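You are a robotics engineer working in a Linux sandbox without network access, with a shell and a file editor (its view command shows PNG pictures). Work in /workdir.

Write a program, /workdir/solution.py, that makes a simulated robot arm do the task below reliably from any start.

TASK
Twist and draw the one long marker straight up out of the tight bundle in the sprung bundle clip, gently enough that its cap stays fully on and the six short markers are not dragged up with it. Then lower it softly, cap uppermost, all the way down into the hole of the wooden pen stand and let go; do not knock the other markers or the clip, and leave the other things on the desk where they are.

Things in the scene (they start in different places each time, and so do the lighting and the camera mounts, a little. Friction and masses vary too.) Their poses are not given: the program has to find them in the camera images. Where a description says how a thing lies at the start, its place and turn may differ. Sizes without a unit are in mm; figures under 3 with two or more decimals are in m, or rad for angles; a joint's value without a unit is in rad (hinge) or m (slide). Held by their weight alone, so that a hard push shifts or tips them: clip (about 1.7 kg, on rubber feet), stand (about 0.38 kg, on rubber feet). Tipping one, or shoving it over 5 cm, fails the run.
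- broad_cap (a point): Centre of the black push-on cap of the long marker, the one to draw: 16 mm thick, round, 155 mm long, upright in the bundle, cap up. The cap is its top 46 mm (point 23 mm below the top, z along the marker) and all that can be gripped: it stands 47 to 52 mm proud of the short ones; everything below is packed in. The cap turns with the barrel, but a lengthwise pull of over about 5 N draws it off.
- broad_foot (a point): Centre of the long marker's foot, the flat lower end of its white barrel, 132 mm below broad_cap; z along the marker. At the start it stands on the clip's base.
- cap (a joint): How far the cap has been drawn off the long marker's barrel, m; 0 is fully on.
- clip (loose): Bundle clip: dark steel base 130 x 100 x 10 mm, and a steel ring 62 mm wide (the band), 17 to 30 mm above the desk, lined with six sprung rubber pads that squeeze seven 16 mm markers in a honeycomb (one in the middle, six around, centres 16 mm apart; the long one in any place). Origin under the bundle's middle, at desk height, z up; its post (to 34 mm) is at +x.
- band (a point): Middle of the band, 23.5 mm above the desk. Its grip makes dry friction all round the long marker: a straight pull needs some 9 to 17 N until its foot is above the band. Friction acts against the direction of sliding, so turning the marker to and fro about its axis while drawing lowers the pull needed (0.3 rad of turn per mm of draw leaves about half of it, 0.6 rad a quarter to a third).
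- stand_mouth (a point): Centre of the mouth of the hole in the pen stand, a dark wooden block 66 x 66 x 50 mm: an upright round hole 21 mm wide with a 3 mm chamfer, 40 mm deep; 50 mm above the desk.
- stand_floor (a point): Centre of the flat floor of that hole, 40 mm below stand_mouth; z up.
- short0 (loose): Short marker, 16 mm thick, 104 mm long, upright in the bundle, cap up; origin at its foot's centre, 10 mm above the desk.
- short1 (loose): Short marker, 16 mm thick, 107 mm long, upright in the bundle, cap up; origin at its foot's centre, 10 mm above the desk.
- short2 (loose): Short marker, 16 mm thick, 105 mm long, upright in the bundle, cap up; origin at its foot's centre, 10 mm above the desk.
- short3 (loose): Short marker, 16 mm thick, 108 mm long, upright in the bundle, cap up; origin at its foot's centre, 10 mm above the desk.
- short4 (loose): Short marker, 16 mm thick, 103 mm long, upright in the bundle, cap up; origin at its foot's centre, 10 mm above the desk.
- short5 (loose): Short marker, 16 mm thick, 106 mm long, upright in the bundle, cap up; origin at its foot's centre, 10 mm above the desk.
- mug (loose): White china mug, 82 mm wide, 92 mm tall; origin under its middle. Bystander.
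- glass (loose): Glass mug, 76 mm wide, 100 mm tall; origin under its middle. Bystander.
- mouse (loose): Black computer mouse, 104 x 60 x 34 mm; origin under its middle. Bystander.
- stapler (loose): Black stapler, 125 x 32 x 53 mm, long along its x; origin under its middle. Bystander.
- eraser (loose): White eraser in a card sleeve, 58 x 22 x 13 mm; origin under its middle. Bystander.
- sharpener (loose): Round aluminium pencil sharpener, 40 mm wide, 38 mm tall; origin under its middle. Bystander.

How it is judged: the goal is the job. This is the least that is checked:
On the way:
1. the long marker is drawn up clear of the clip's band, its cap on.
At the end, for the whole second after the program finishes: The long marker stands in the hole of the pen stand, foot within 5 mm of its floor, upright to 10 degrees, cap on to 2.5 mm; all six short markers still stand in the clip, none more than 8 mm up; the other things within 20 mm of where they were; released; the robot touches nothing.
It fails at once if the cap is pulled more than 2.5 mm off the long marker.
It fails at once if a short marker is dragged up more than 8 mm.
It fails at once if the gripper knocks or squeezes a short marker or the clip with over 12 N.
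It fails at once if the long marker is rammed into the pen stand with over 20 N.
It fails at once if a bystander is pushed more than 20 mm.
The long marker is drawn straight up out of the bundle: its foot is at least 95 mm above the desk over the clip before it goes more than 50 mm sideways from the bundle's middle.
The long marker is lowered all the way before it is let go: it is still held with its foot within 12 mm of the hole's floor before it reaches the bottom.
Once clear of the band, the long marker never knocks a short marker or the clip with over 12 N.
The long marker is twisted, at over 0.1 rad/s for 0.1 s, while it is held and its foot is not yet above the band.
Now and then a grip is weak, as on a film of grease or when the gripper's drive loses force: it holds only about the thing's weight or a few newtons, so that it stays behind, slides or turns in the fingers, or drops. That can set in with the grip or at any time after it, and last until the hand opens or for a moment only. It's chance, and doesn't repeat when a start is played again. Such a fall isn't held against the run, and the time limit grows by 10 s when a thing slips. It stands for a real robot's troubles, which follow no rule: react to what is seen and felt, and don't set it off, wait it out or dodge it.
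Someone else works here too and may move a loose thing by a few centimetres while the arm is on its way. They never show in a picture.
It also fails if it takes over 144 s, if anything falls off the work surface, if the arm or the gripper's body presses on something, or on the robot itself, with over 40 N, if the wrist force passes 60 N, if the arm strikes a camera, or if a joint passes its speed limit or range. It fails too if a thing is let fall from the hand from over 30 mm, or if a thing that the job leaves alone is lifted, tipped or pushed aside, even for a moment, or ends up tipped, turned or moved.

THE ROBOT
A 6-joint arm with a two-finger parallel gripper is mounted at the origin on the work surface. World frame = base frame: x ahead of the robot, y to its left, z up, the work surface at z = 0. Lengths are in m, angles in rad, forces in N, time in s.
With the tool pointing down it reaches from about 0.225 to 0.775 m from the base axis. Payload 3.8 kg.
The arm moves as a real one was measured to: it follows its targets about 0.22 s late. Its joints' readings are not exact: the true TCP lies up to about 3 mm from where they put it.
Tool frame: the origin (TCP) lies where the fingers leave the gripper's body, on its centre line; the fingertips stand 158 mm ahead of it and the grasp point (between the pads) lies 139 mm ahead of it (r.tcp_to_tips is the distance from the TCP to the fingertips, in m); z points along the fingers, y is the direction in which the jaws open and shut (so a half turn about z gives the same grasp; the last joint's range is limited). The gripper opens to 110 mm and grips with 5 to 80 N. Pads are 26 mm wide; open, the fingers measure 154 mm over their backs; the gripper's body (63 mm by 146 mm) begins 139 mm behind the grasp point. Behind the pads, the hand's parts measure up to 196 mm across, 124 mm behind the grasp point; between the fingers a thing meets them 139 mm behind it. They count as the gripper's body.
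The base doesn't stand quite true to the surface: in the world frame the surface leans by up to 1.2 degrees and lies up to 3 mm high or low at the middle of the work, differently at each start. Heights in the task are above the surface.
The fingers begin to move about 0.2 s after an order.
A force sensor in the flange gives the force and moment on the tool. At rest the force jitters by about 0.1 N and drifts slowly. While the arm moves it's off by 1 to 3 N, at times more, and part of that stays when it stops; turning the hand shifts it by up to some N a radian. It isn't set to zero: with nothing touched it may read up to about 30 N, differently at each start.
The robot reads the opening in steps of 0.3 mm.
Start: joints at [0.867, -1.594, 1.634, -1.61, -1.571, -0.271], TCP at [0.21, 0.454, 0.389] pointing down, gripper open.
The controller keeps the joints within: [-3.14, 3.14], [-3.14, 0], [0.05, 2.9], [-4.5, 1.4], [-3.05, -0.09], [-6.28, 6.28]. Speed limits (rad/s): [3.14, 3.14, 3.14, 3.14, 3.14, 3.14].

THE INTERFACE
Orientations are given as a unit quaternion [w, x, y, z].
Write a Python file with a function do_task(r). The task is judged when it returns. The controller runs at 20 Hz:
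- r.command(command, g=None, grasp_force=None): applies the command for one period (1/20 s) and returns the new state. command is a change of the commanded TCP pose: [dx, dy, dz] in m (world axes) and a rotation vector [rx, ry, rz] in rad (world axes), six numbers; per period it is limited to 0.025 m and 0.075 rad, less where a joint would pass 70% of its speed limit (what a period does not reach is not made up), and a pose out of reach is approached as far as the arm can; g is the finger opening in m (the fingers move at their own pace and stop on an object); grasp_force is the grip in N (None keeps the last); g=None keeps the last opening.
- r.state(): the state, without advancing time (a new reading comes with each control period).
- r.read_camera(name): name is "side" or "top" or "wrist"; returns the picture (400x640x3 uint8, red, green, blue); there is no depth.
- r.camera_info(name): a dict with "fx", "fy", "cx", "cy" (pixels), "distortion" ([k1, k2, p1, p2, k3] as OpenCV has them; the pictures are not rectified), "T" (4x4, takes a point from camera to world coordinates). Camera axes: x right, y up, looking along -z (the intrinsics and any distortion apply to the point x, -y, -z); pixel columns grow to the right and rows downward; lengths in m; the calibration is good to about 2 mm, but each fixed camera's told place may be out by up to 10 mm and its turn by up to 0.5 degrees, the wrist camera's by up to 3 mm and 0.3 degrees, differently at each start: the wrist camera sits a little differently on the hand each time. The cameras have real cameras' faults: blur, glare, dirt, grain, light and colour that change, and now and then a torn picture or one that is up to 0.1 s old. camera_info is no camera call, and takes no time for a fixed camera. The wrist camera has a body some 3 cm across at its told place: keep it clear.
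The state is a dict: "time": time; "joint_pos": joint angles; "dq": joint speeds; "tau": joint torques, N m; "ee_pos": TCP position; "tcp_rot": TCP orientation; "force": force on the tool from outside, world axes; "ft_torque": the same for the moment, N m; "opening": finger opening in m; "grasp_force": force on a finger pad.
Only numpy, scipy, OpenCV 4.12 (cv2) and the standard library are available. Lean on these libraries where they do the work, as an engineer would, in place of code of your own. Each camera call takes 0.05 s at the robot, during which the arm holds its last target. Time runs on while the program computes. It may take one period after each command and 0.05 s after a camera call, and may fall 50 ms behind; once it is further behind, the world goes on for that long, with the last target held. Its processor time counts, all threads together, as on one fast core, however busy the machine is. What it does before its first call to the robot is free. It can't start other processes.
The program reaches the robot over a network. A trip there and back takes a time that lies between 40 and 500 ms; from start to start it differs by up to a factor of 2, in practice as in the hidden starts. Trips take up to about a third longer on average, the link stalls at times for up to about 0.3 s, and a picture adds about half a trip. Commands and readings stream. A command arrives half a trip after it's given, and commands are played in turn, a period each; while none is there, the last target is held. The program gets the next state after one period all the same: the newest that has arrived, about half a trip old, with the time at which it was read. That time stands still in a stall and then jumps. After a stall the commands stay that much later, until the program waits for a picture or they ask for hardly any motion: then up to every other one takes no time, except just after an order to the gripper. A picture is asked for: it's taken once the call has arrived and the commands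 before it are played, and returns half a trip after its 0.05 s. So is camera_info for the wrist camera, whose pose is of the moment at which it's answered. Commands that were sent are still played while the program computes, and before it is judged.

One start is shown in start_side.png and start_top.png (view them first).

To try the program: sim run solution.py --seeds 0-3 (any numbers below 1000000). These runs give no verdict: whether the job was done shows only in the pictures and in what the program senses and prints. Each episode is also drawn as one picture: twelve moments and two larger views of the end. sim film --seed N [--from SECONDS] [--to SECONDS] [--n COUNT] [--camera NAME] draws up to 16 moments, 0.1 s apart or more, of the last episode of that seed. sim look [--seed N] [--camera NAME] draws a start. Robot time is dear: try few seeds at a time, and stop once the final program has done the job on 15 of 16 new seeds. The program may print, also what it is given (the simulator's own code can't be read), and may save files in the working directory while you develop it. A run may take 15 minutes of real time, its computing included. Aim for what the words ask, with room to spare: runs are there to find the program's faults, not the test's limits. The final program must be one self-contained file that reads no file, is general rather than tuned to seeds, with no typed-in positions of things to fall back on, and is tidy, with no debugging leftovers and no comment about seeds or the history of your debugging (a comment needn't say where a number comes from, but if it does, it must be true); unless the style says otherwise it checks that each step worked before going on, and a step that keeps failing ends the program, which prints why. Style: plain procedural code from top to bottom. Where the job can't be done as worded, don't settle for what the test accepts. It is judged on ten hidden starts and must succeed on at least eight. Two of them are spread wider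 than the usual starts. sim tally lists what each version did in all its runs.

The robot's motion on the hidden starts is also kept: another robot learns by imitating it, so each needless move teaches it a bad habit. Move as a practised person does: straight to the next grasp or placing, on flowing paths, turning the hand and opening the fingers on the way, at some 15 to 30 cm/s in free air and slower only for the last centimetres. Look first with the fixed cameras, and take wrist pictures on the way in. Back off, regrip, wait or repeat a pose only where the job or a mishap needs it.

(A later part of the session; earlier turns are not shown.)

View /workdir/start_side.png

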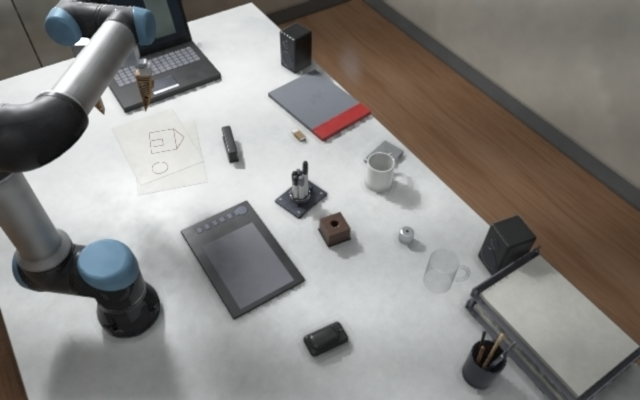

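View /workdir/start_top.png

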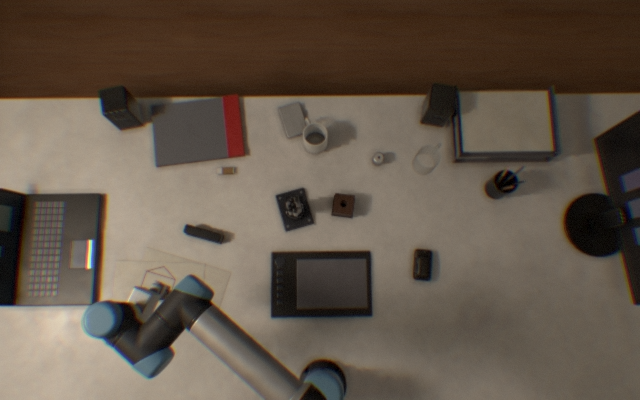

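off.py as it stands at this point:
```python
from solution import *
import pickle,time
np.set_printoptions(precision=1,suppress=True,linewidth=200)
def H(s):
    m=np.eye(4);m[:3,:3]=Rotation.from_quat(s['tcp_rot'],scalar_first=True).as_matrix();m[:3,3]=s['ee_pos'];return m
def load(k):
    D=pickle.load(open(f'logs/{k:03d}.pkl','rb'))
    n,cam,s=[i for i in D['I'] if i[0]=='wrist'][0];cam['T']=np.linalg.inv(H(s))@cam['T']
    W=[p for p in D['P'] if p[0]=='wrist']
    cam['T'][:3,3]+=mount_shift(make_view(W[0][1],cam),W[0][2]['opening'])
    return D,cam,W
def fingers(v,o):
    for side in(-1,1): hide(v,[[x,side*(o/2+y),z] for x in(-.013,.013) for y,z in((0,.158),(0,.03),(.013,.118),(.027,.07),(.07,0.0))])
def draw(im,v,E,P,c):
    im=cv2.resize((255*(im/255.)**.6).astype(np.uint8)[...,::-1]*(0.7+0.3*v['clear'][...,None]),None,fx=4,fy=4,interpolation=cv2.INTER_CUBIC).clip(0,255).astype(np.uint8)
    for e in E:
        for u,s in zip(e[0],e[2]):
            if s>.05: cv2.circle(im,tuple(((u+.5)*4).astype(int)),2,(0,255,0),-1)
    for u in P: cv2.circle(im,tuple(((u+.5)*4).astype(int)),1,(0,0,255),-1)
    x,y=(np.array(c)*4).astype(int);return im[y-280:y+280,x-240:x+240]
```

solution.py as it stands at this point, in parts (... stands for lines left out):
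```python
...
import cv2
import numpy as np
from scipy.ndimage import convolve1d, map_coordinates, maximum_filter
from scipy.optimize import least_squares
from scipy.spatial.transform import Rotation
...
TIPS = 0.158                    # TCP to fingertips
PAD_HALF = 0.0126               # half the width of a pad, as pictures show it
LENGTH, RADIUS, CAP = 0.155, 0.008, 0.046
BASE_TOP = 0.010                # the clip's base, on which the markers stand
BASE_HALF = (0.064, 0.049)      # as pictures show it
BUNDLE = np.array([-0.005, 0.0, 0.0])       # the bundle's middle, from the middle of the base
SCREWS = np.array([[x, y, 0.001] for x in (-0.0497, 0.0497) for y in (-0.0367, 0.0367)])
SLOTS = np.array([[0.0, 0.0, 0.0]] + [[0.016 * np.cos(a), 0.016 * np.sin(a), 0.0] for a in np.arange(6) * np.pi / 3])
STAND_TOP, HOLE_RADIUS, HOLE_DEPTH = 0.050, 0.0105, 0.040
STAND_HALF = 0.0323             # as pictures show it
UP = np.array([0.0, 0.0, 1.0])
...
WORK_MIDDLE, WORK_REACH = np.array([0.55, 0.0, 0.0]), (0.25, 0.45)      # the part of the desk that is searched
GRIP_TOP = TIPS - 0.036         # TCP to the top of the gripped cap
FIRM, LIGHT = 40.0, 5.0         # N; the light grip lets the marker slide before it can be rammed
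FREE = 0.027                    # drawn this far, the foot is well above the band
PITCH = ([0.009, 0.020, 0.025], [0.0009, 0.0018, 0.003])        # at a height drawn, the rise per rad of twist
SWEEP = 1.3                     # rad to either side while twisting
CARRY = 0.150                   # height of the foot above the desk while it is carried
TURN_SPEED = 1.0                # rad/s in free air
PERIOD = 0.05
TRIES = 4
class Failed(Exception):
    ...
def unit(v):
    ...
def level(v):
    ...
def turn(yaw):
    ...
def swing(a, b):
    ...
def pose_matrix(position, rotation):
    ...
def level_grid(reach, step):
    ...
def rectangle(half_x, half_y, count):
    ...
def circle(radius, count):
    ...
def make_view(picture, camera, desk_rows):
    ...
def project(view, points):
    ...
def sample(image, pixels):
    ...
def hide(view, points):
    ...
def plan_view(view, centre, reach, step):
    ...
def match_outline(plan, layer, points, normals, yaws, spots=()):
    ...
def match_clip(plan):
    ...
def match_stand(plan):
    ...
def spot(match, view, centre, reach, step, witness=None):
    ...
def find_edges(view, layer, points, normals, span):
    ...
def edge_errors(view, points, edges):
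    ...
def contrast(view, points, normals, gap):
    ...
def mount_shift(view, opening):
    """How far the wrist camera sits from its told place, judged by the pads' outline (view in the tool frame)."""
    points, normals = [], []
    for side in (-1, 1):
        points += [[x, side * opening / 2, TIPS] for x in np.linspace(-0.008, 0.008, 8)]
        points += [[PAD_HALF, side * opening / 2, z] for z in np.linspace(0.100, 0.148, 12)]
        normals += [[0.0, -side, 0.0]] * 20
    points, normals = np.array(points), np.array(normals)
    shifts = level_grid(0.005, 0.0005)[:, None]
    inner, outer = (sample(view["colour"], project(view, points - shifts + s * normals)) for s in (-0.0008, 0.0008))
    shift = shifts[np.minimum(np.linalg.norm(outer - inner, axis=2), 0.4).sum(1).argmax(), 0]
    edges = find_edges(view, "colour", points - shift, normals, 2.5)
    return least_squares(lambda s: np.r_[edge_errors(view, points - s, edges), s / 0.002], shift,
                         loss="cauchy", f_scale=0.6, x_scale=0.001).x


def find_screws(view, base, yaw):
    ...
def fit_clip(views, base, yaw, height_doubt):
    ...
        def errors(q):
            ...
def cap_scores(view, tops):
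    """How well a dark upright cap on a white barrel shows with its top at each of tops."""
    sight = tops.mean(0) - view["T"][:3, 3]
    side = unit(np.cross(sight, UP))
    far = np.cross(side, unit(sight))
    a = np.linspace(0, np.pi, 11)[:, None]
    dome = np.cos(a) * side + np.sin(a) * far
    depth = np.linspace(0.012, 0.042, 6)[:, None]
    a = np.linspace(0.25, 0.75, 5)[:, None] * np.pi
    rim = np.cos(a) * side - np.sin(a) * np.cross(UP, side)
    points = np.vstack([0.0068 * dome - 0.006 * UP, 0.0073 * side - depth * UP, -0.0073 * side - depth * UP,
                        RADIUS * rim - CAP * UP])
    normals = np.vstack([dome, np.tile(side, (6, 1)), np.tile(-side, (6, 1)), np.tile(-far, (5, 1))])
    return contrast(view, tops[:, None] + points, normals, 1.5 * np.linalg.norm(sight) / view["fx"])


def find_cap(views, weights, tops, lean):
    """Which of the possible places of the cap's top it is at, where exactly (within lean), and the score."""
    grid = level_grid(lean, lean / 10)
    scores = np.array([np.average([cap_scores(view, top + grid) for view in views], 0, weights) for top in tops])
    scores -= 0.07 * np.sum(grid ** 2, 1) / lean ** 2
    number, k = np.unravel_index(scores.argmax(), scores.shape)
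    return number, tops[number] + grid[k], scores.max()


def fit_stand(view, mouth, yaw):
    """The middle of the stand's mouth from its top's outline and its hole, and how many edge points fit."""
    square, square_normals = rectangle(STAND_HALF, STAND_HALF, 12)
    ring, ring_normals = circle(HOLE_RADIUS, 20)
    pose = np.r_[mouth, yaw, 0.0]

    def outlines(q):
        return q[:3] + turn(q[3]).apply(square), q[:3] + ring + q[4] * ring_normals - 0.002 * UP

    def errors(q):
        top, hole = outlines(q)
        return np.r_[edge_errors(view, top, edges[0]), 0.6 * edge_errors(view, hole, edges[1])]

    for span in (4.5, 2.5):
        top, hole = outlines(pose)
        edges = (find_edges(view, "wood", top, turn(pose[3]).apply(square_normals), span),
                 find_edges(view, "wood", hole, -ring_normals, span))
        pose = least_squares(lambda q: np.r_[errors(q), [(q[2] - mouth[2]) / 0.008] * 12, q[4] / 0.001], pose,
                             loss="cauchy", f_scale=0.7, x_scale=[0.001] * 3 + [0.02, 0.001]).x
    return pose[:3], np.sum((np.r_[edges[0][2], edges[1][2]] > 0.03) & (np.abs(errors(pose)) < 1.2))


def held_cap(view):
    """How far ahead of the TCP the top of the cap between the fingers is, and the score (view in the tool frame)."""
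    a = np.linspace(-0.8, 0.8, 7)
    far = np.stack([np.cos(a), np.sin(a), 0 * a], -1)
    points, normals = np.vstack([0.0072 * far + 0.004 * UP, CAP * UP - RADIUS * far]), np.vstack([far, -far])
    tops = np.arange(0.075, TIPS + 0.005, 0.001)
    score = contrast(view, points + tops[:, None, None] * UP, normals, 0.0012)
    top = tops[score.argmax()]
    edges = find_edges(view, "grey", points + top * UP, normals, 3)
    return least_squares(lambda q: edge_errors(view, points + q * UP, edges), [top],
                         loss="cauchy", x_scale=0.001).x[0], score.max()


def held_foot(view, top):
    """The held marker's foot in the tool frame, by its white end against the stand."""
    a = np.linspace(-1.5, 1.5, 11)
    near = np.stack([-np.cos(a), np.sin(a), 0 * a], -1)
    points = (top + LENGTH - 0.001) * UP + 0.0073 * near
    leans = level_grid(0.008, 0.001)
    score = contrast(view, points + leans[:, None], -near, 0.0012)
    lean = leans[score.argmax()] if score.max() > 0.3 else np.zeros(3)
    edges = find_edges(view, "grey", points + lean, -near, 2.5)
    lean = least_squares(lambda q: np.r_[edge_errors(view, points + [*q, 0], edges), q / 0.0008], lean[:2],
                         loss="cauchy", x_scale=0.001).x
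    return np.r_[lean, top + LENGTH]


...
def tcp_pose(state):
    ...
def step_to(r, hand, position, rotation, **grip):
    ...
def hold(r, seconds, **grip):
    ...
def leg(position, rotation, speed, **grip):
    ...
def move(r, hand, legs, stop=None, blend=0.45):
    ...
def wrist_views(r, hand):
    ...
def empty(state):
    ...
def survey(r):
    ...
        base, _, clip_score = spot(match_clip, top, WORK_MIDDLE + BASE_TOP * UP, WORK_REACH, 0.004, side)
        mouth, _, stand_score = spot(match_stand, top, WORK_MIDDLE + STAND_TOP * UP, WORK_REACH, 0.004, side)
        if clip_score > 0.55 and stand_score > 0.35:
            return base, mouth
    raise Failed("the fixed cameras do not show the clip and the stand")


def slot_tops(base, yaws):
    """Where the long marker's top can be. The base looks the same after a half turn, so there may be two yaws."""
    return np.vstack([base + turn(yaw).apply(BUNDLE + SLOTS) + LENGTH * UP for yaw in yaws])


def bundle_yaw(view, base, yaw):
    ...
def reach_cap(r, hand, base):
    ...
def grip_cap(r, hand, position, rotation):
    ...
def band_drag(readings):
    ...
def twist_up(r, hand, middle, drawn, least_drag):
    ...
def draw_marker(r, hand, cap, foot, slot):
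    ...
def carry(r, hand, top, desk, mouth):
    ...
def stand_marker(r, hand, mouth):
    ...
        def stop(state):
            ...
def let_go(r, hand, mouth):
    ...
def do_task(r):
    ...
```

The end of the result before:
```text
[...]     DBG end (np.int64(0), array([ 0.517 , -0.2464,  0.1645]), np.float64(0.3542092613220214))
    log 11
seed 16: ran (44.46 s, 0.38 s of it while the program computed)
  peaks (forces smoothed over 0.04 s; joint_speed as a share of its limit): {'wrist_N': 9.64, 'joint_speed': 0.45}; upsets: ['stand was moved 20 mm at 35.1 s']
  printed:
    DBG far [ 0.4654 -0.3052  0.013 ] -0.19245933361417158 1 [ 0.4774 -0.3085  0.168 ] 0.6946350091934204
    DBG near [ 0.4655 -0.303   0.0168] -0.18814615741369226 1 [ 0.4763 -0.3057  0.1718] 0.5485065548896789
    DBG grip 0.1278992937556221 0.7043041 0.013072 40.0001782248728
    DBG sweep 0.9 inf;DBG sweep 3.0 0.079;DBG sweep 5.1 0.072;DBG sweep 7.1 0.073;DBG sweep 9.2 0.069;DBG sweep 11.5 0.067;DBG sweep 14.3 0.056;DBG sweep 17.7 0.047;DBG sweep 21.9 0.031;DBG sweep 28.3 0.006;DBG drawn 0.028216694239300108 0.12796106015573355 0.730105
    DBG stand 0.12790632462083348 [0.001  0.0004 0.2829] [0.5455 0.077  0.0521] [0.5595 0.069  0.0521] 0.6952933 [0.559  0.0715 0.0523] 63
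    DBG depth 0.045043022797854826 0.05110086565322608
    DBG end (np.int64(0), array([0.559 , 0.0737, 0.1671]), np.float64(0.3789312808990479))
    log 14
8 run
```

```bash
cd /workdir; cat > t6.py <<'E'
from off import *
for k,T in((1,38.2),(6,35.5),(10,35.9),(14,35.1),(13,4.6),(0,2.8)):
    D=pickle.load(open(f'logs/{k:03d}.pkl','rb'));S=[s[2] for s in D['S']]
    t=np.array([s['time'] for s in S]);P=np.array([s['ee_pos'] for s in S])
    print(k,T,np.array([np.interp(T,t,p) for p in P.T])*1e3,'end',P[-1]*1e3,[round(p[2]['time'],1) for p in D['P']])
rows=[]
for k in range(7,15):
    D=pickle.load(open(f'logs/{k:03d}.pkl','rb'));W=[p for p in D['P'] if p[0]=='wrist']
    n,cam,s=[i for i in D['I'] if i[0]=='wrist'][0];cam['T']=np.linalg.inv(H(s))@cam['T']
    v=make_view(W[0][1],cam,slice(0,220));cam['T'][:3,3]+=mount_shift(v,W[0][2]['opening'])
    V=[make_view(w[1],dict(cam,T=H(w[2])@cam['T']),slice(0,220)) for w in W]
    b,y,sc=spot(match_clip,V[1],np.r_[W[1][2]['ee_pos'][:2],.01],(.04,.04),.002);b,y=fit_clip(V[:2],b,y,.01)
    tops=slot_tops(b,[y]);sl,cap,sc=find_cap(V[:2],[2,1],tops,.006)
    print(k,sl,[(find_cap([v],[1],tops[sl:sl+1],.006)[1]-tops[sl])[:2]*1e3 for v in V[:2]],np.array([[find_cap([v],[1],tops[i:i+1],.006)[2] for i in range(7)] for v in V[:2]]).ravel()*100)
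    row=[]
    for j in (0,1,3,-1):
        c=project(V[j],b+[0,0,.09]) if j>=0 else np.array([322,190.]);c=np.clip(c,60,[580,340]).astype(int)
        p=cv2.resize((255*(W[j][1][c[1]-60:c[1]+60,c[0]-60:c[0]+60,::-1]/255.)**.6).astype(np.uint8),None,fx=2,fy=2,interpolation=cv2.INTER_CUBIC)
        if j in(0,1):
            for q in [cap-.006*UP,*(b+turn(y).apply(SCREWS))]: cv2.circle(p,tuple(((project(V[j],q)-c+60.5)*2).astype(int)),2,(0,0,255),-1)
        row.append(p)
    rows.append(np.hstack(row))
cv2.imwrite('m0.png',np.vstack([np.hstack(rows[i:i+2]) for i in range(0,8,2)]))
E
python3 t6.py; ls pics | tail -12
```

View /workdir/m0.png

```text
1 38.2 [ 626.  -123.   353.7] end [ 626.3 -123.1  341.8] [0.7, 3.1, 5.2, 7.2, 8.8, 28.8, 33.4, 35.7, 37.2, 38.6, 43.3, 45.0, 46.5]
6 35.5 [ 524.8 -265.9  341.5] end [ 537.  -255.9  327. ] [0.8, 1.3, 3.8, 6.6, 8.7, 29.7, 34.4, 37.8, 41.5, 44.9, 48.3, 54.2]
10 35.9 [608.  224.4 344.2] end [589.7 210.6 312.5] [1.0, 1.6, 5.0, 7.6, 9.9, 31.0, 34.9, 39.1, 45.6]
14 35.1 [532.3  52.9 423.5] end [559.9  69.6 343.2] [1.0, 1.6, 5.7, 8.5, 10.7, 31.8, 36.2, 43.0]
13 4.6 [350.1 141.6 364. ] end [527.3  65.1 302.8] [1.3, 2.1, 5.9, 8.8, 11.3, 32.5, 36.7, 43.8]
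0 2.8 [377.5 160.7 357. ] end [583.4 282.1 340. ] [0.7, 4.0, 6.0, 8.0, 9.6, 29.6, 34.1, 36.6, 38.1, 39.6, 44.2, 45.9, 47.5]
7 0 [array([-1.2, -0.6]), array([-3.6,  0. ])] [ 60.7 -12.2  -6.6  16.3  32.7   9.1  19.7  26.5  35.4  13.8  33.9  32.6  21.1  25.8]
8 0 [array([-0.6, -1.2]), array([-1.2,  0. ])] [ 63.9  21.7  -4.4 -10.5  30.2  13.9   4.7  26.4  24.6  19.3  23.7  33.7   9.4  11.8]
9 2 [array([ 3., -3.]), array([-1.8,  1.8])] [14.5 23.4 59.3 29.  26.9  1.8  3.8 25.2 36.2 19.2 15.8 16.8  7.5  7.8]
10 3 [array([-0.6, -2.4]), array([1.8, 0. ])] [14.8  3.7 18.8 37.1 10.   2.4  6.8 13.8 29.6 25.6 33.   8.7 26.  14.6]
11 3 [array([ 1.2, -3. ]), array([-0.6, -3. ])] [14.2  5.5 18.6 53.6 18.1 -1.3 -0.5 16.7  8.7 21.4 35.3 27.9  8.5  8. ]
12 2 [array([-1.2, -1.8]), array([ 1.8, -3.6])] [11.2 15.1 50.4 15.7 12.6 -7.5 16.7 32.  34.7 30.1 10.8  1.4 22.3 21.4]
13 6 [array([ 0.6, -1.8]), array([ 1.2, -2.4])] [32.5 -5.9  1.8 24.4 21.   9.2 70.9 38.6 25.7 38.2 14.6 14.4 27.8 45.5]
14 1 [array([ 0. , -0.6]), array([ 0. , -0.6])] [ 6.6 68.9 27.9 21.3  6.9 -2.7  5.1 38.1 26.8 33.9  1.3  0.9 16.4  9.6]
look_14.png
look_15.png
look_16.png
look_17.png
look_2.png
look_3.png
look_4.png
look_5.png
look_6.png
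look_7.png
look_8.png
look_9.png
```

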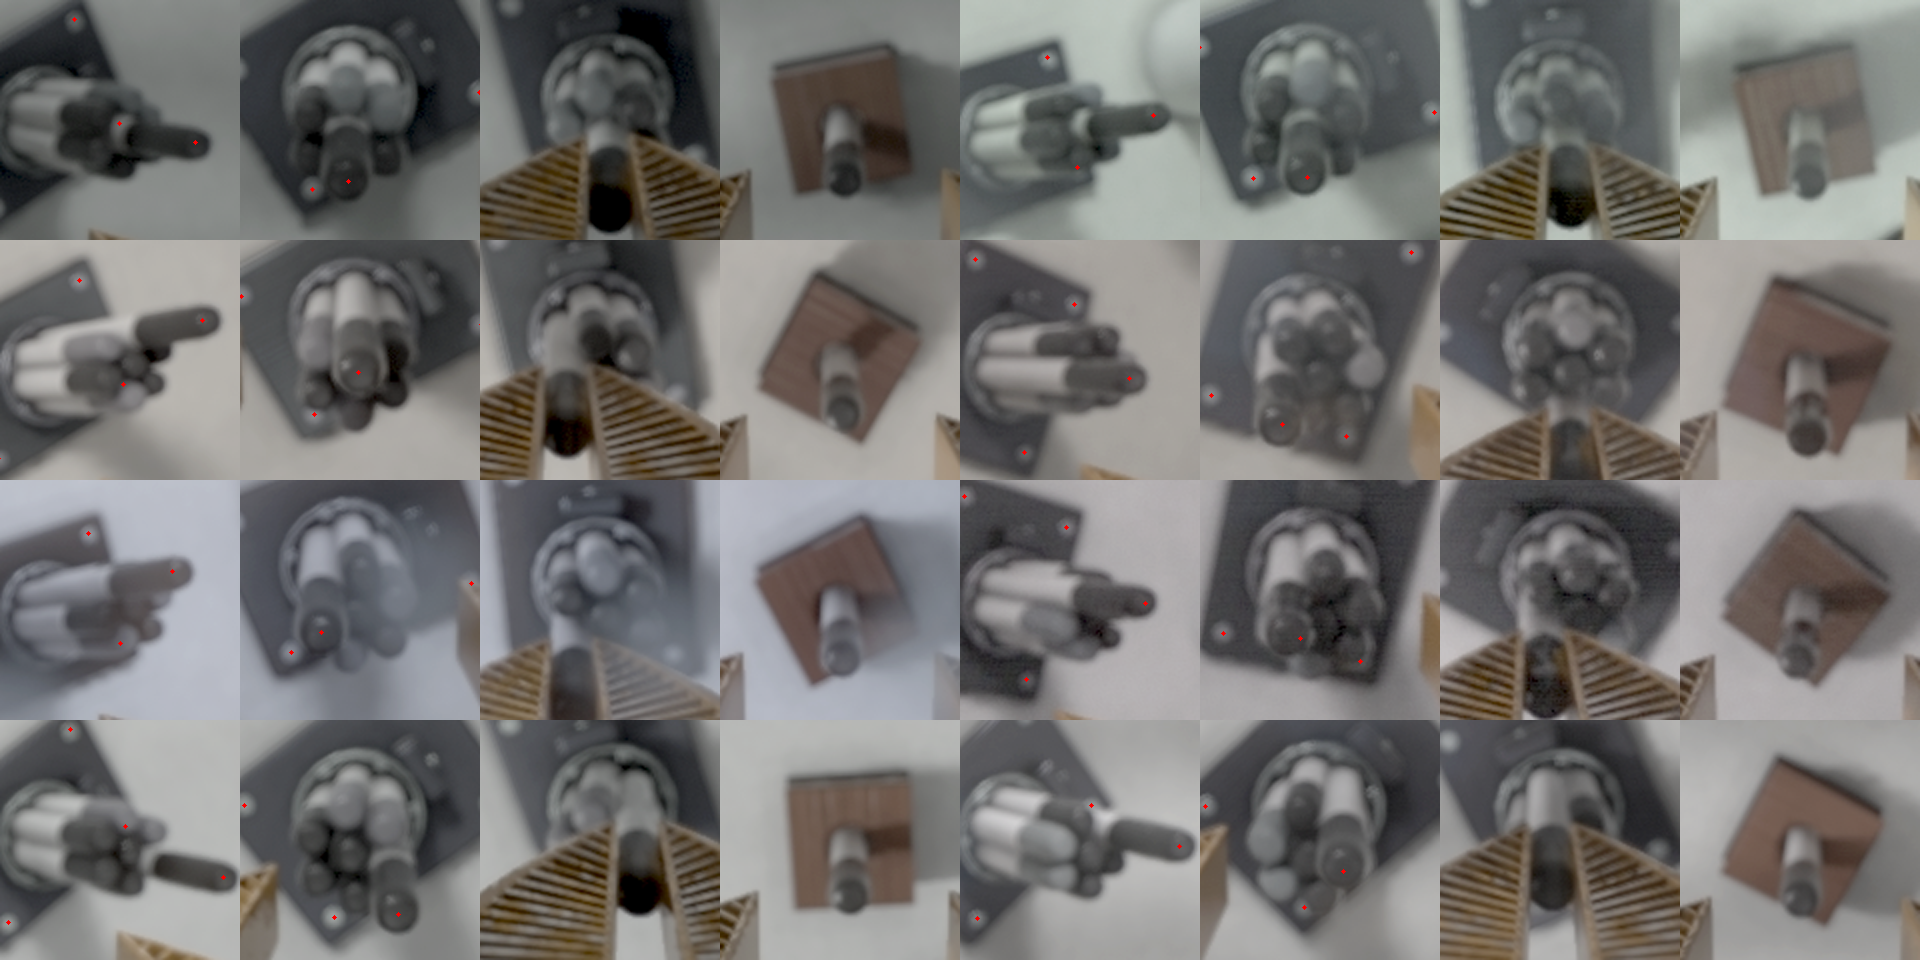

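```bash
cd /workdir; cat > t7.py <<'E'
from off import *
import sys
np.set_printoptions(precision=2,suppress=True,linewidth=220)
for k in range(3,15):
    D=pickle.load(open(f'logs/{k:03d}.pkl','rb'));W=[p for p in D['P'] if p[0]=='wrist']
    n,cam,s=[i for i in D['I'] if i[0]=='wrist'][0];cam['T']=np.linalg.inv(H(s))@cam['T']
    C=s['ee_pos']+np.cumsum([c[0][:3] for c in D['S']],0);t=np.array([c[2]['time'] for c in D['S']])
    err=[np.linalg.norm(C[np.searchsorted(t,w[2]['time'])-1]-w[2]['ee_pos'])*1e3 for w in W]
    v=make_view(W[0][1],cam,slice(0,220));sh=mount_shift(v,W[0][2]['opening']);cam['T'][:3,3]+=sh
    V=[make_view(w[1],dict(cam,T=H(w[2])@cam['T']),slice(0,220)) for w in W[:2]]
    b,y,sc=spot(match_clip,V[1],np.r_[W[1][2]['ee_pos'][:2],.01],(.04,.04),.002);b,y=fit_clip(V[:2],b,y,.01)
    ring,normals=circle(.031,32);o=[]
    for view in V:
      for c in(y,y+np.pi):
        middle=b+turn(c).apply(BUNDLE)+.018*UP;f=normals@unit(level(view['T'][:3,3]-middle))>0
        o.append(contrast(view,middle+ring[f],-normals[f],.003))
    print(k,np.array(err),np.array([abs(w[2]['dq']).max() for w in W]),'shift',sh*1e3,'near',round(sc,2),'flip',np.array(o),[round(find_cap(V[:1],[1],slot_tops(b,[c]),.006)[2],2) for c in(y,y+np.pi)])
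E
python3 t7.py; python3 an.py 7 8 9 10 11 12 13 14 | grep -v ';'
```

```text
3 [0.2  0.07 0.06 0.64 0.12 0.02 0.04] [0.   0.   0.   0.01 0.02 0.   0.  ] shift [0.04 1.39 0.09] near 1.18 flip [0.7  0.54 0.72 0.2 ] [np.float64(0.7), np.float64(0.63)]
4 [0.27 0.07 0.06 0.25 0.25 0.04 0.05 0.13] [0.01 0.   0.   0.04 0.06 0.02 0.   0.  ] shift [-0.03  0.94  0.  ] near 1.13 flip [0.67 0.43 0.49 0.36] [np.float64(0.65), np.float64(0.58)]
5 [0.11 0.03 0.01 0.12 0.19 0.2  0.02 0.28] [0.   0.   0.   0.02 0.01 0.01 0.   0.01] shift [-0. -0.  0.] near 1.25 flip [0.67 0.51 0.55 0.31] [np.float64(0.56), np.float64(0.48)]
6 [0.18 0.04 0.35 0.05 0.1  0.08 0.11 0.06 0.15 0.1 ] [0.   0.   0.   0.07 0.   0.   0.   0.   0.   0.  ] shift [ 0.09 -0.62  0.56] near 1.09 flip [0.74 0.43 0.69 0.07] [np.float64(0.71), np.float64(0.56)]
7 [0.25 0.07 0.05 0.24 0.07 0.13] [0.   0.   0.   0.05 0.   0.01] shift [-0.09  0.13  0.13] near 1.21 flip [0.68 0.49 0.72 0.24] [np.float64(0.61), np.float64(0.57)]
8 [0.1  0.06 0.12 0.41 0.12 0.13] [0.   0.   0.   0.   0.   0.01] shift [-0.02  1.54 -0.51] near 1.2 flip [0.5  0.37 0.56 0.15] [np.float64(0.64), np.float64(0.57)]
9 [0.06 0.17 0.08 0.13 0.02 0.04] [0.   0.01 0.   0.04 0.   0.  ] shift [ 0.1  -1.32  0.19] near 1.17 flip [0.62 0.35 0.51 0.3 ] [np.float64(0.59), np.float64(0.58)]
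10 [0.09 0.07 0.03 0.07 0.03 0.06 0.1 ] [0.   0.   0.   0.02 0.   0.   0.  ] shift [0.09 1.77 0.72] near 1.21 flip [0.65 0.26 0.52 0.08] [np.float64(0.37), np.float64(0.29)]
11 [0.04 0.01 0.04 0.06 0.02 0.3 ] [0.   0.   0.   0.04 0.   0.01] shift [ 0.07 -2.38  1.52] near 1.11 flip [0.43 0.3  0.59 0.38] [np.float64(0.54), np.float64(0.49)]
12 [0.04 0.01 0.13 0.42 0.21 0.03] [0.   0.   0.   0.06 0.01 0.  ] shift [0.01 0.68 0.06] near 1.25 flip [ 0.68  0.33  0.67 -0.08] [np.float64(0.5), np.float64(0.48)]
13 [0.06 0.03 0.03 0.12 0.01 0.06] [0.   0.   0.   0.03 0.   0.  ] shift [0.11 2.21 1.32] near 1.17 flip [0.69 0.41 0.66 0.17] [np.float64(0.71), np.float64(0.61)]
14 [0.05 0.01 0.07 0.16 0.06 0.05] [0.   0.   0.   0.02 0.   0.  ] shift [ 0.17 -0.    1.47] near 1.19 flip [ 0.65  0.31  0.64 -0.04] [np.float64(0.69), np.float64(0.62)]
7 h [ 0.44  2.81  4.6   6.92  8.75 11.33 13.83 17.46 21.33 27.14]
  drag [3.59 2.9  3.04 2.74 2.52 2.66 2.27 1.82 1.24]
  Fz [ 1.25 -0.23  0.12 -0.13  0.19  0.03 -0.14 -0.21 -0.05  0.  ]
  rotating (tool x, -y) (-1.01-0.11j) fixed (0.97+0.13j) at grip (0.01-0.08j)
8 h [ 0.86  2.68  5.    6.84  9.14 11.21 14.23 17.36 21.72 26.74]
  drag [3.4  3.33 3.28 3.06 3.02 2.96 2.57 2.12 1.53]
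  Fz [-0.15  0.07 -0.4  -0.19 -0.55 -0.1  -0.65 -0.45 -0.41  0.  ]
  rotating (tool x, -y) (1-0.01j) fixed (-1.1-0.43j) at grip (0.08-0.43j)
9 h [ 0.72  2.61  4.78  6.77  8.96 11.15 14.   17.31 21.39 26.84]
  drag [9.01 8.54 8.11 7.37 7.13 6.54 5.4  3.28 0.91]
  Fz [-1.01 -1.78 -2.58 -1.98 -2.45 -2.34 -2.32 -2.06 -0.63  0.  ]
  rotating (tool x, -y) (0.39-0.21j) fixed (-0.47+0.54j) at grip 0.19j
10 h [ 0.51  2.74  4.67  6.88  8.81 11.27 13.87 17.42 21.55 26.94]
  drag [7.37 6.68 6.73 6.35 6.15 5.6  4.57 2.6  0.47]
  Fz [-0.09 -1.72 -1.53 -1.91 -1.43 -1.73 -1.82 -1.76 -0.68  0.  ]
  rotating (tool x, -y) (-0.46-0.14j) fixed (0.42+0.16j) at grip (0.04-0.09j)
11 h [ 0.67  2.69  4.76  6.83  8.94 11.21 14.01 17.36 21.67 27.2 ]
  drag [7.46 7.2  6.92 6.68 5.99 5.67 4.69 2.63 0.18]
  Fz [-0.52 -1.57 -2.07 -1.88 -2.03 -1.85 -2.17 -2.01 -0.58  0.  ]
  rotating (tool x, -y) (0.47+0.04j) fixed (-0.59+0.15j) at grip (0.03+0.07j)
12 h [ 0.54  2.48  4.66  6.65  8.78 11.05 13.85 17.22 21.63 26.85]
  drag [8.72 7.55 7.63 7.53 6.77 6.28 4.97 2.85 0.48]
  Fz [ 0.06 -2.16 -2.63 -2.44 -2.57 -2.43 -2.54 -2.45 -0.56  0.  ]
  rotating (tool x, -y) (0.49-0.17j) fixed (-0.66-0.05j) at grip (0.11-0.61j)
13 h [ 0.5   2.71  4.63  6.86  8.75 11.2  13.85 17.4  21.7  26.54]
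  drag [8.61 8.55 8.43 8.33 7.75 6.53 5.81 3.83 0.6 ]
  Fz [ 0.17 -1.86 -1.69 -1.91 -1.89 -2.2  -2.04 -2.   -0.41  0.  ]
  rotating (tool x, -y) (-0.66-0.01j) fixed (0.65-0.04j) at grip (0.01-0.11j)
14 h [ 0.73  2.55  4.84  6.71  9.02 11.09 14.06 17.25 21.75 27.34]
  drag [7.86 7.38 7.17 6.89 6.7  5.81 4.66 2.91 0.79]
  Fz [-0.5  -1.53 -1.88 -1.43 -2.02 -1.52 -1.81 -1.46 -0.59  0.  ]
  rotating (tool x, -y) (0.8+0.01j) fixed (-0.79+0.13j) at grip (0.02-0.1j)
```

```bash
cd /workdir; python3 - <<'E'
s=open('solution.py').read()
def rep(a,b,new):
    global s
    i=s.index(a);j=s.index(b,i) if b else len(s);s=s[:i]+new+s[j:]
def sub(a,b):
    global s
    assert a in s,a
    s=s.replace(a,b)
rep('    points, normals = [], []\n    for side','    shifts = level','''    points, runs = [], []
    for y in (-opening / 2, opening / 2):
        points += [[x, y, TIPS] for x in np.linspace(-0.008, 0.008, 8)]
        points += [[PAD_HALF, y, z] for z in np.linspace(0.100, 0.148, 12)]
        runs += [[1.0, 0.0, 0.0]] * 8 + [UP] * 12
    points = np.array(points)
    normals = unit(np.cross(runs, points - view["T"][:3, 3]))
''')
sub('0.0068 * dome - 0.006 * UP','0.0070 * dome - 0.005 * UP')
rep('def find_cap','def fit_stand','''def find_cap(view, tops, lean):
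    """Which of the possible places of the cap's top it is at, where exactly (within lean), and the score."""
    grid = level_grid(lean, lean / 10)
    scores = np.array([cap_scores(view, top + grid) for top in tops]) - 0.07 * np.sum(grid ** 2, 1) / lean ** 2
    number, k = np.unravel_index(scores.argmax(), scores.shape)
    return number, tops[number] + grid[k], scores.max()


def bundle_yaw(views, base, yaw):
    """Settle the half turn of the clip's yaw by the side of the base's middle on which the bright band lies."""
    ring, normals = circle(0.031, 32)

    def band_score(candidate):
        middle = base + turn(candidate).apply(BUNDLE) + 0.018 * UP
        facing = [normals @ (view["T"][:3, 3] - middle) > 0 for view in views]
        return sum(contrast(view, middle + ring[f], -normals[f], 0.003) for view, f in zip(views, facing))

    return max((yaw, yaw + np.pi), key=band_score)


def find_long_marker(views, base, yaw, slots, rises):
    """The long marker's slot, how far it is up in it, its foot and its top, by the first (slanting) view.

    None if it does not show."""
    feet = base + turn(bundle_yaw(views, base, yaw)).apply(BUNDLE + SLOTS)
    places = [(slot, rise) for slot in slots for rise in rises]
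    number, top, score = find_cap(views[0], [feet[slot] + (LENGTH + rise) * UP for slot, rise in places], 0.006)
    slot, rise = places[number]
    print('DBG long', base, yaw, slot, rise, top - feet[slot], score)
    return dict(slot=slot, rise=rise, foot=feet[slot] + rise * UP, top=top) if score > 0.22 else None


''')
sub('def held_foot(view, top):\n    """The held marker\'s foot in the tool frame, by its white end against the stand."""','def held_foot(view, top, reach):\n    """The held marker\'s foot in the tool frame, within reach of the tool\'s axis, by its white end on the stand."""')
sub('''    leans = level_grid(0.008, 0.001)
    score = contrast(view, points + leans[:, None], -near, 0.0012)
''','''    leans = np.array([[x, y, 0.0] for x in np.arange(-reach, reach, 0.001) for y in np.arange(-0.003, 0.004, 0.001)])
    score = contrast(view, points + leans[:, None], -near, 0.0012) - 0.1 * (leans[:, 0] / reach) ** 2
''')
rep('def slot_tops',None,'''def reach_cap(r, hand, base, slots, rises):
    """Look at the bundle aslant on the way in, then with the open fingers round the cap.

    Returns the long marker (see find_long_marker) and the middle of the clip's base."""
    upright = hand["upright"]
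    way = level(base - hand["position"])
    heading = unit(way) if np.linalg.norm(way) > 0.15 else upright.apply([0.0, -1.0, 0.0])
    for attempt in range(TRIES):
        eye = base - 0.21 * turn(0.4 * attempt).apply(heading) + (0.40 + max(rises)) * UP
        aim = upright.apply(hand["camera"]["T"][:3, :3] @ [0.25, 0.12, -1.0])
        tilted = swing(aim, base + 0.07 * UP - eye) * upright
        move(r, hand, [leg(eye - tilted.apply(hand["camera"]["T"][:3, 3]), tilted, 0.28)])
        _, far = wrist_views(r, hand)
        seen, yaw, score = spot(match_clip, far, base, (0.07, 0.07), 0.002)
        if score < 0.55:
            continue
        base, yaw = fit_clip([far], seen, yaw, 0.005)
        marker = find_long_marker([far], base, yaw, slots, rises)
        if marker is None:
            continue

        above = marker["top"] + (TIPS + 0.035) * UP
        move(r, hand, [leg(above, upright, 0.25, g=0.08), leg(above - 0.05 * UP, upright, 0.12)])
        _, near = wrist_views(r, hand)
        seen, _, score = spot(match_clip, near, base, (0.05, 0.05), 0.002)
        if score > 0.5 and np.linalg.norm(seen - base) < 0.010:
            base, yaw = fit_clip([far, near], base, yaw, 0.01)
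            return find_long_marker([far, near], base, yaw, slots, rises) or marker, base
        print("the clip is not where it was: looking again")
        move(r, hand, [leg(above, upright, 0.15)])
    raise Failed("the long marker does not show in the bundle")


def grip_cap(r, hand, position, rotation, opening):
    """Close on the cap at a pose. Returns how far ahead of the TCP its top is, or None if it is not held."""
    move(r, hand, [leg(position, rotation, 0.06, g=opening)], blend=0.3)
    hold(r, 0.1)
    hold(r, 0.25, g=0.0, grasp_force=FIRM)
    own, _ = wrist_views(r, hand)
    print('DBG grip', held_cap(own), r.state()["opening"], r.state()["grasp_force"])
    return held_cap(own) if not empty(r.state()) and r.state()["opening"] < 0.020 else None


def band_drag(readings):
    """The moment that resists twisting, from (angle, speed, moment) readings of the last sweep each way.

    The sensor's offset changes with the hand's angle, so the two sweeps are compared at equal angles."""
    moving = np.reshape([row for row in readings if abs(row[1]) > 0.6], (-1, 3))
    sweeps = [s for s in np.split(moving, np.flatnonzero(np.diff(np.sign(moving[:, 1]))) + 1) if len(s) > 12][-2:]
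    if len(sweeps) < 2:
        return np.inf
    sweeps = [s[s[:, 0].argsort()] for s in sweeps]
    angles = np.linspace(max(s[0, 0] for s in sweeps), min(s[-1, 0] for s in sweeps), 20)
    one, other = (np.interp(angles, s[:, 0], s[:, 2]) for s in sweeps)
    return abs(np.median(one - other)) / 2


def twist_up(r, hand, middle, drawn, least_drag):
    """Draw the marker along its axis in sweeps to either side of the rotation middle, rising only while turning.

    Returns how far the hand rose: enough to free the foot, or less if the band's drag is no longer felt."""
    start, axis = hand["position"], -middle.apply(UP)
    angle = (hand["rotation"] * middle.inv()).as_rotvec() @ axis
    risen, readings = 0.0, []
    while drawn + risen < FREE:
        way = (-SWEEP if angle > 0.1 else SWEEP) - angle
        periods = np.arange(int(abs(way) / (TWIST_SPEED * PERIOD)) + 6) + 0.5
        pace = np.sin(np.pi / 2 * np.minimum(np.minimum(periods, periods[::-1]) / 5, 1)) ** 2
        for k, change in zip(periods, way * pace / pace.sum()):
            angle += change
            if 6 < k < len(periods) - 3:
                risen += abs(change) * np.interp(drawn + risen, *PITCH)
            state = step_to(r, hand, start + risen * axis, Rotation.from_rotvec(angle * axis) * middle)
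            if empty(state):
                return risen
            readings.append((state["joint_pos"][5], state["dq"][5], state["ft_torque"][2]))
        print('DBG sweep', round((drawn + risen) * 1e3, 1), round(band_drag(readings), 3), end=';')
        if band_drag(readings) < least_drag * np.interp(drawn + risen, [0.014, 0.022], [1.0, 0.0]):
            break
    return risen


def draw_marker(r, hand, marker):
    """Grip the cap and twist the marker up out of the band, gripping anew if it stays behind.

    Returns how far ahead of the TCP its top is, or None if it is not held."""
    axis = unit(marker["top"] - marker["foot"])
    middle = swing(hand["rotation"].apply(UP), -axis) * hand["rotation"]
    least_drag = 0.035 if marker["slot"] else 0.014         # N m; the middle marker turns more easily
    drawn = max(marker["rise"] - 0.010, 0.0)                # a rise seen from afar is only rough
    top = grip_cap(r, hand, marker["top"] + GRIP_TOP * axis, middle, 0.035)
    for _ in range(2 * TRIES):
        if top is None:
            return None
        risen = twist_up(r, hand, middle, drawn, least_drag)
        own, _ = wrist_views(r, hand)
        if empty(r.state()):
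            return None
        slip = held_cap(own) - top
        top, drawn = top + slip, max(drawn + risen - max(slip, 0.0), 0.0)
        print('DBG drawn', drawn, top)
        if top > TIPS - 0.018 or (slip > 0.0015 and drawn < BAND):
            print(f"the marker slipped {1000 * slip:.0f} mm in the fingers: gripping anew")
            hold(r, 0.3, g=0.026)
            top = grip_cap(r, hand, hand["position"] + (GRIP_TOP - top) * axis, hand["rotation"], 0.026)
        elif drawn > FREE - 0.003:
            return top
    raise Failed("the marker keeps slipping in the fingers")


def over_stand(mouth, rotation, foot):
    """The TCP's place for a look at the hole: the foot just above the stand, a little beyond the hole."""
    return mouth + 0.013 * UP + rotation.apply([0.012, 0.0, 0.0] - foot)


def carry(r, hand, top, desk, mouth):
    """Lift the marker straight out and bring its foot to just above the stand. False if it is lost."""
    start, rotation, foot = hand["position"], hand["rotation"], (top + LENGTH) * UP
    axis = -rotation.apply(UP)
    out = start + (desk + CARRY - (start + rotation.apply(foot))[2]) * axis
    goal = over_stand(mouth, rotation, foot)
    return move(r, hand, [leg(start + 0.01 * axis, rotation, 0.04), leg(out, rotation, 0.15),
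                          leg(level(goal) + (out[2] - 0.01) * UP, rotation, 0.25), leg(goal, rotation, 0.15)], empty)


def lower(r, hand, entry):
    """Lower the foot through the mouth (TCP at entry) until it is stopped. True if the floor was felt."""
    rotation, rest, pressed = hand["rotation"], r.state()["force"][2], []
    axis = -rotation.apply(UP)

    def stop(state):
        """A touch deep in the hole ends the move at once; higher up it may be the chamfer and has to last."""
        if state["force"][2] - rest < 4.0:
            pressed.clear()
            return empty(state)
        pressed.append((state["time"], entry[2] - state["ee_pos"][2]))
        return pressed[0][1] > IN_HOLE or state["time"] - pressed[0][0] > 0.22

    move(r, hand, [leg(entry + 0.008 * axis, rotation, 0.06),
                   leg(entry - 0.012 * axis, rotation, 0.022, grasp_force=LIGHT),
                   leg(entry - (HOLE_DEPTH - 0.004) * axis, rotation, 0.04),
                   leg(entry - (HOLE_DEPTH + 0.016) * axis, rotation, 0.008)], stop, blend=0.3)
    print('DBG depth', pressed[:1], entry[2] - hand["position"][2])
    return bool(pressed) and pressed[0][1] > IN_HOLE


def stand_marker(r, hand, mouth):
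    """Line the foot up with the hole and lower it to the floor. Returns the mouth's place and whether it got there."""
    rotation, lean, reach = hand["rotation"], 0.006, 0.07
    for _ in range(2 * TRIES):
        own, view = wrist_views(r, hand)
        if empty(r.state()):
            return mouth, False
        top = held_cap(own)
        foot = held_foot(own, top, lean)
        hide(own, np.vstack([end + circle(RADIUS, 12)[0] for end in (top * UP, foot)]))
        rough, yaw, score = spot(match_stand, view, mouth, (reach, reach), 0.002)
        seen, count = fit_stand(view, rough, yaw)
        print('DBG stand', top, foot, mouth, rough, score, seen, count)
        if score < 0.3 or count < 20:
            print("the stand does not show under the hand: looking from higher up")
            move(r, hand, [leg(over_stand(mouth, rotation, foot) + 0.08 * UP, rotation, 0.15)])
            reach = 0.14
            continue
        mouth, entry = level(seen) + mouth[2] * UP, seen - rotation.apply(foot)
        if np.linalg.norm(entry - hand["position"]) > 0.06:
            goal = over_stand(mouth, rotation, foot)
            move(r, hand, [leg(level(goal) + hand["position"][2] * UP, rotation, 0.15), leg(goal, rotation, 0.15)])
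            continue
        if lower(r, hand, entry):
            return mouth, True

        own, _ = wrist_views(r, hand)
        if empty(r.state()):
            return mouth, False
        foot[2] = held_cap(own) + LENGTH
        if seen[2] - (hand["position"] + rotation.apply(foot))[2] > IN_HOLE:     # down, though it slid in the fingers
            return mouth, True
        print("the foot missed the hole: lifting it to look again")
        move(r, hand, [leg(over_stand(mouth, rotation, foot * UP) + 0.005 * UP, rotation, 0.08)])
        lean = 0.02
    raise Failed("the marker's foot cannot be brought into the hole")


def let_go(r, hand, mouth):
    """Open the fingers and rise clear. True if the marker is then seen standing in the hole."""
    hold(r, 0.45, g=0.06)
    move(r, hand, [leg(hand["position"] + 0.08 * UP, hand["rotation"], 0.15)])
    _, view = wrist_views(r, hand)
    print('DBG end', find_cap(view, [mouth + (LENGTH - HOLE_DEPTH) * UP], 0.022))
    return find_cap(view, [mouth + (LENGTH - HOLE_DEPTH) * UP], 0.022)[2] > 0.2


def do_job(r):
    position, rotation = tcp_pose(r.state())
    camera = r.camera_info("wrist")
    camera["T"] = np.linalg.inv(pose_matrix(position, rotation)) @ camera["T"]
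    hand = dict(position=position, rotation=rotation, camera=camera, mount_known=False,
                upright=turn(-0.5) * swing(rotation.apply(UP), -UP) * rotation)

    rough_base, mouth = survey(r)
    marker, base = reach_cap(r, hand, rough_base, range(len(SLOTS)), [0.0])
    mouth = mouth + (base - rough_base) * [1, 1, 0.3]       # the top camera's error is much the same at both

    for _ in range(TRIES):
        top = draw_marker(r, hand, marker)
        if top is not None and carry(r, hand, top, base[2] - BASE_TOP, mouth):
            break
        print("the marker is not in the hand: looking for it in the bundle")
        move(r, hand, [leg(level(hand["position"]) + (base[2] + 0.42) * UP, hand["rotation"], 0.15, g=0.08)])
        marker, base = reach_cap(r, hand, base, [marker["slot"]], np.arange(0.0, 0.061, 0.004))
    else:
        raise Failed("the marker cannot be held")

    mouth, lowered = stand_marker(r, hand, mouth)
    if not let_go(r, hand, mouth):
        raise Failed("the marker is not seen standing in the hole" if lowered else "the marker fell from the hand")
    print("the marker stands in the pen stand" if lowered else "the marker slipped from the hand into the hole")


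def do_task(r):
    try:
        do_job(r)
    except Failed as reason:
        print("stopped:", reason)
''')
sub('''is, and the score (view in the tool frame)''','is (view in the tool frame)')
sub('''    score = contrast(view, points + tops[:, None, None] * UP, normals, 0.0012)
    top = tops[score.argmax()]
''','''    top = tops[contrast(view, points + tops[:, None, None] * UP, normals, 0.0012).argmax()]
''')
sub('''[top],
                         loss="cauchy", x_scale=0.001).x[0], score.max()''','''[top], loss="cauchy", x_scale=0.001).x[0]''')
sub('np.arange(0.075, TIPS','np.arange(0.060, TIPS')
rep('FREE = ','PERIOD = ','''BAND, FREE = 0.020, 0.027       # drawn this far, the foot leaves the band, and is well above it
PITCH = ([0.009, 0.020, 0.025], [0.0009, 0.0018, 0.003])        # at a height drawn, the rise per rad of twist
SWEEP = 1.3                     # rad to either side while twisting
TWIST_SPEED, TURN_SPEED = 1.44, 1.0         # rad/s in the band and in free air
CARRY = 0.150                   # height of the foot above the desk while it is carried
IN_HOLE = 0.028                 # stopped deeper than this below the mouth, the foot is on the floor
''')
open('solution.py','w').write(s)
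E
cat > t8.py <<'E'
from off import *
np.set_printoptions(precision=2,suppress=True,linewidth=220)
for k in range(0,15):
    D=pickle.load(open(f'logs/{k:03d}.pkl','rb'));W=[p for p in D['P'] if p[0]=='wrist']
    n,cam,s=[i for i in D['I'] if i[0]=='wrist'][0];cam['T']=np.linalg.inv(H(s))@cam['T']
    sh=[mount_shift(make_view(w[1],cam,slice(0,220)),w[2]['opening']) for w in (W[0],W[1],W[-1])]
    cam['T'][:3,3]+=sh[0]
    print(k,np.ravel(sh)*1e3,held_cap(make_view(W[3][1],cam,slice(0,220))))
E
python3 t8.py
```

```text
0 [0.34 0.46 1.45 0.84 0.45 1.53 0.98 0.35 0.26] 0.12274988086564556
1 [-1.81  0.89 -0.29 -1.29  0.98 -0.62 -1.58  0.95 -0.85] 0.12831052969679574
2 [ 1.4   0.4  -2.1   1.56  0.43 -3.04  1.49  0.45 -2.88] 0.1189488199618828
3 [ 2.37  1.39 -0.68  2.87  1.05 -0.09  2.57  1.11 -0.65] 0.11855760805932383
4 [0.75 1.01 1.98 0.54 1.32 2.38 1.03 1.02 3.16] 0.12494441935180584
5 [-0.   -0.    0.    0.7  -0.26  0.56  0.78 -0.39  1.1 ] 0.1258267005814445
6 [-0.21 -0.64  0.76  0.01 -0.53 -0.39  0.38 -0.36  1.16] 0.1253602649040788
7 [1.65 0.08 1.9  1.53 0.01 2.41 1.46 0.03 1.02] 0.12091915048292365
8 [-2.05  1.73 -1.53 -2.08  1.29 -0.27 -2.18  1.3  -0.77] 0.13063973391647377
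9 [-1.59 -1.39 -1.74 -0.37 -1.41 -3.2  -0.31 -1.37 -1.19] 0.12541927194780694
10 [0.63 1.72 0.84 0.39 1.56 0.46 1.71 1.93 0.99] 0.12148696581397064
11 [ 0.44 -2.34  2.07  0.77 -2.34  2.06  0.61 -2.37  2.02] 0.12297802220749772
12 [ 0.56  0.69 -0.55  0.22  1.21  0.68 -0.29  1.08  0.64] 0.12332517804275119
13 [ 2.04  2.21  1.31  0.6   2.    1.73 -0.19  1.92  1.43] 0.12064399010545165
14 [-1.09 -0.01  1.53 -1.06 -0.04  2.   -1.18  0.    0.97] 0.13172408419911463
```

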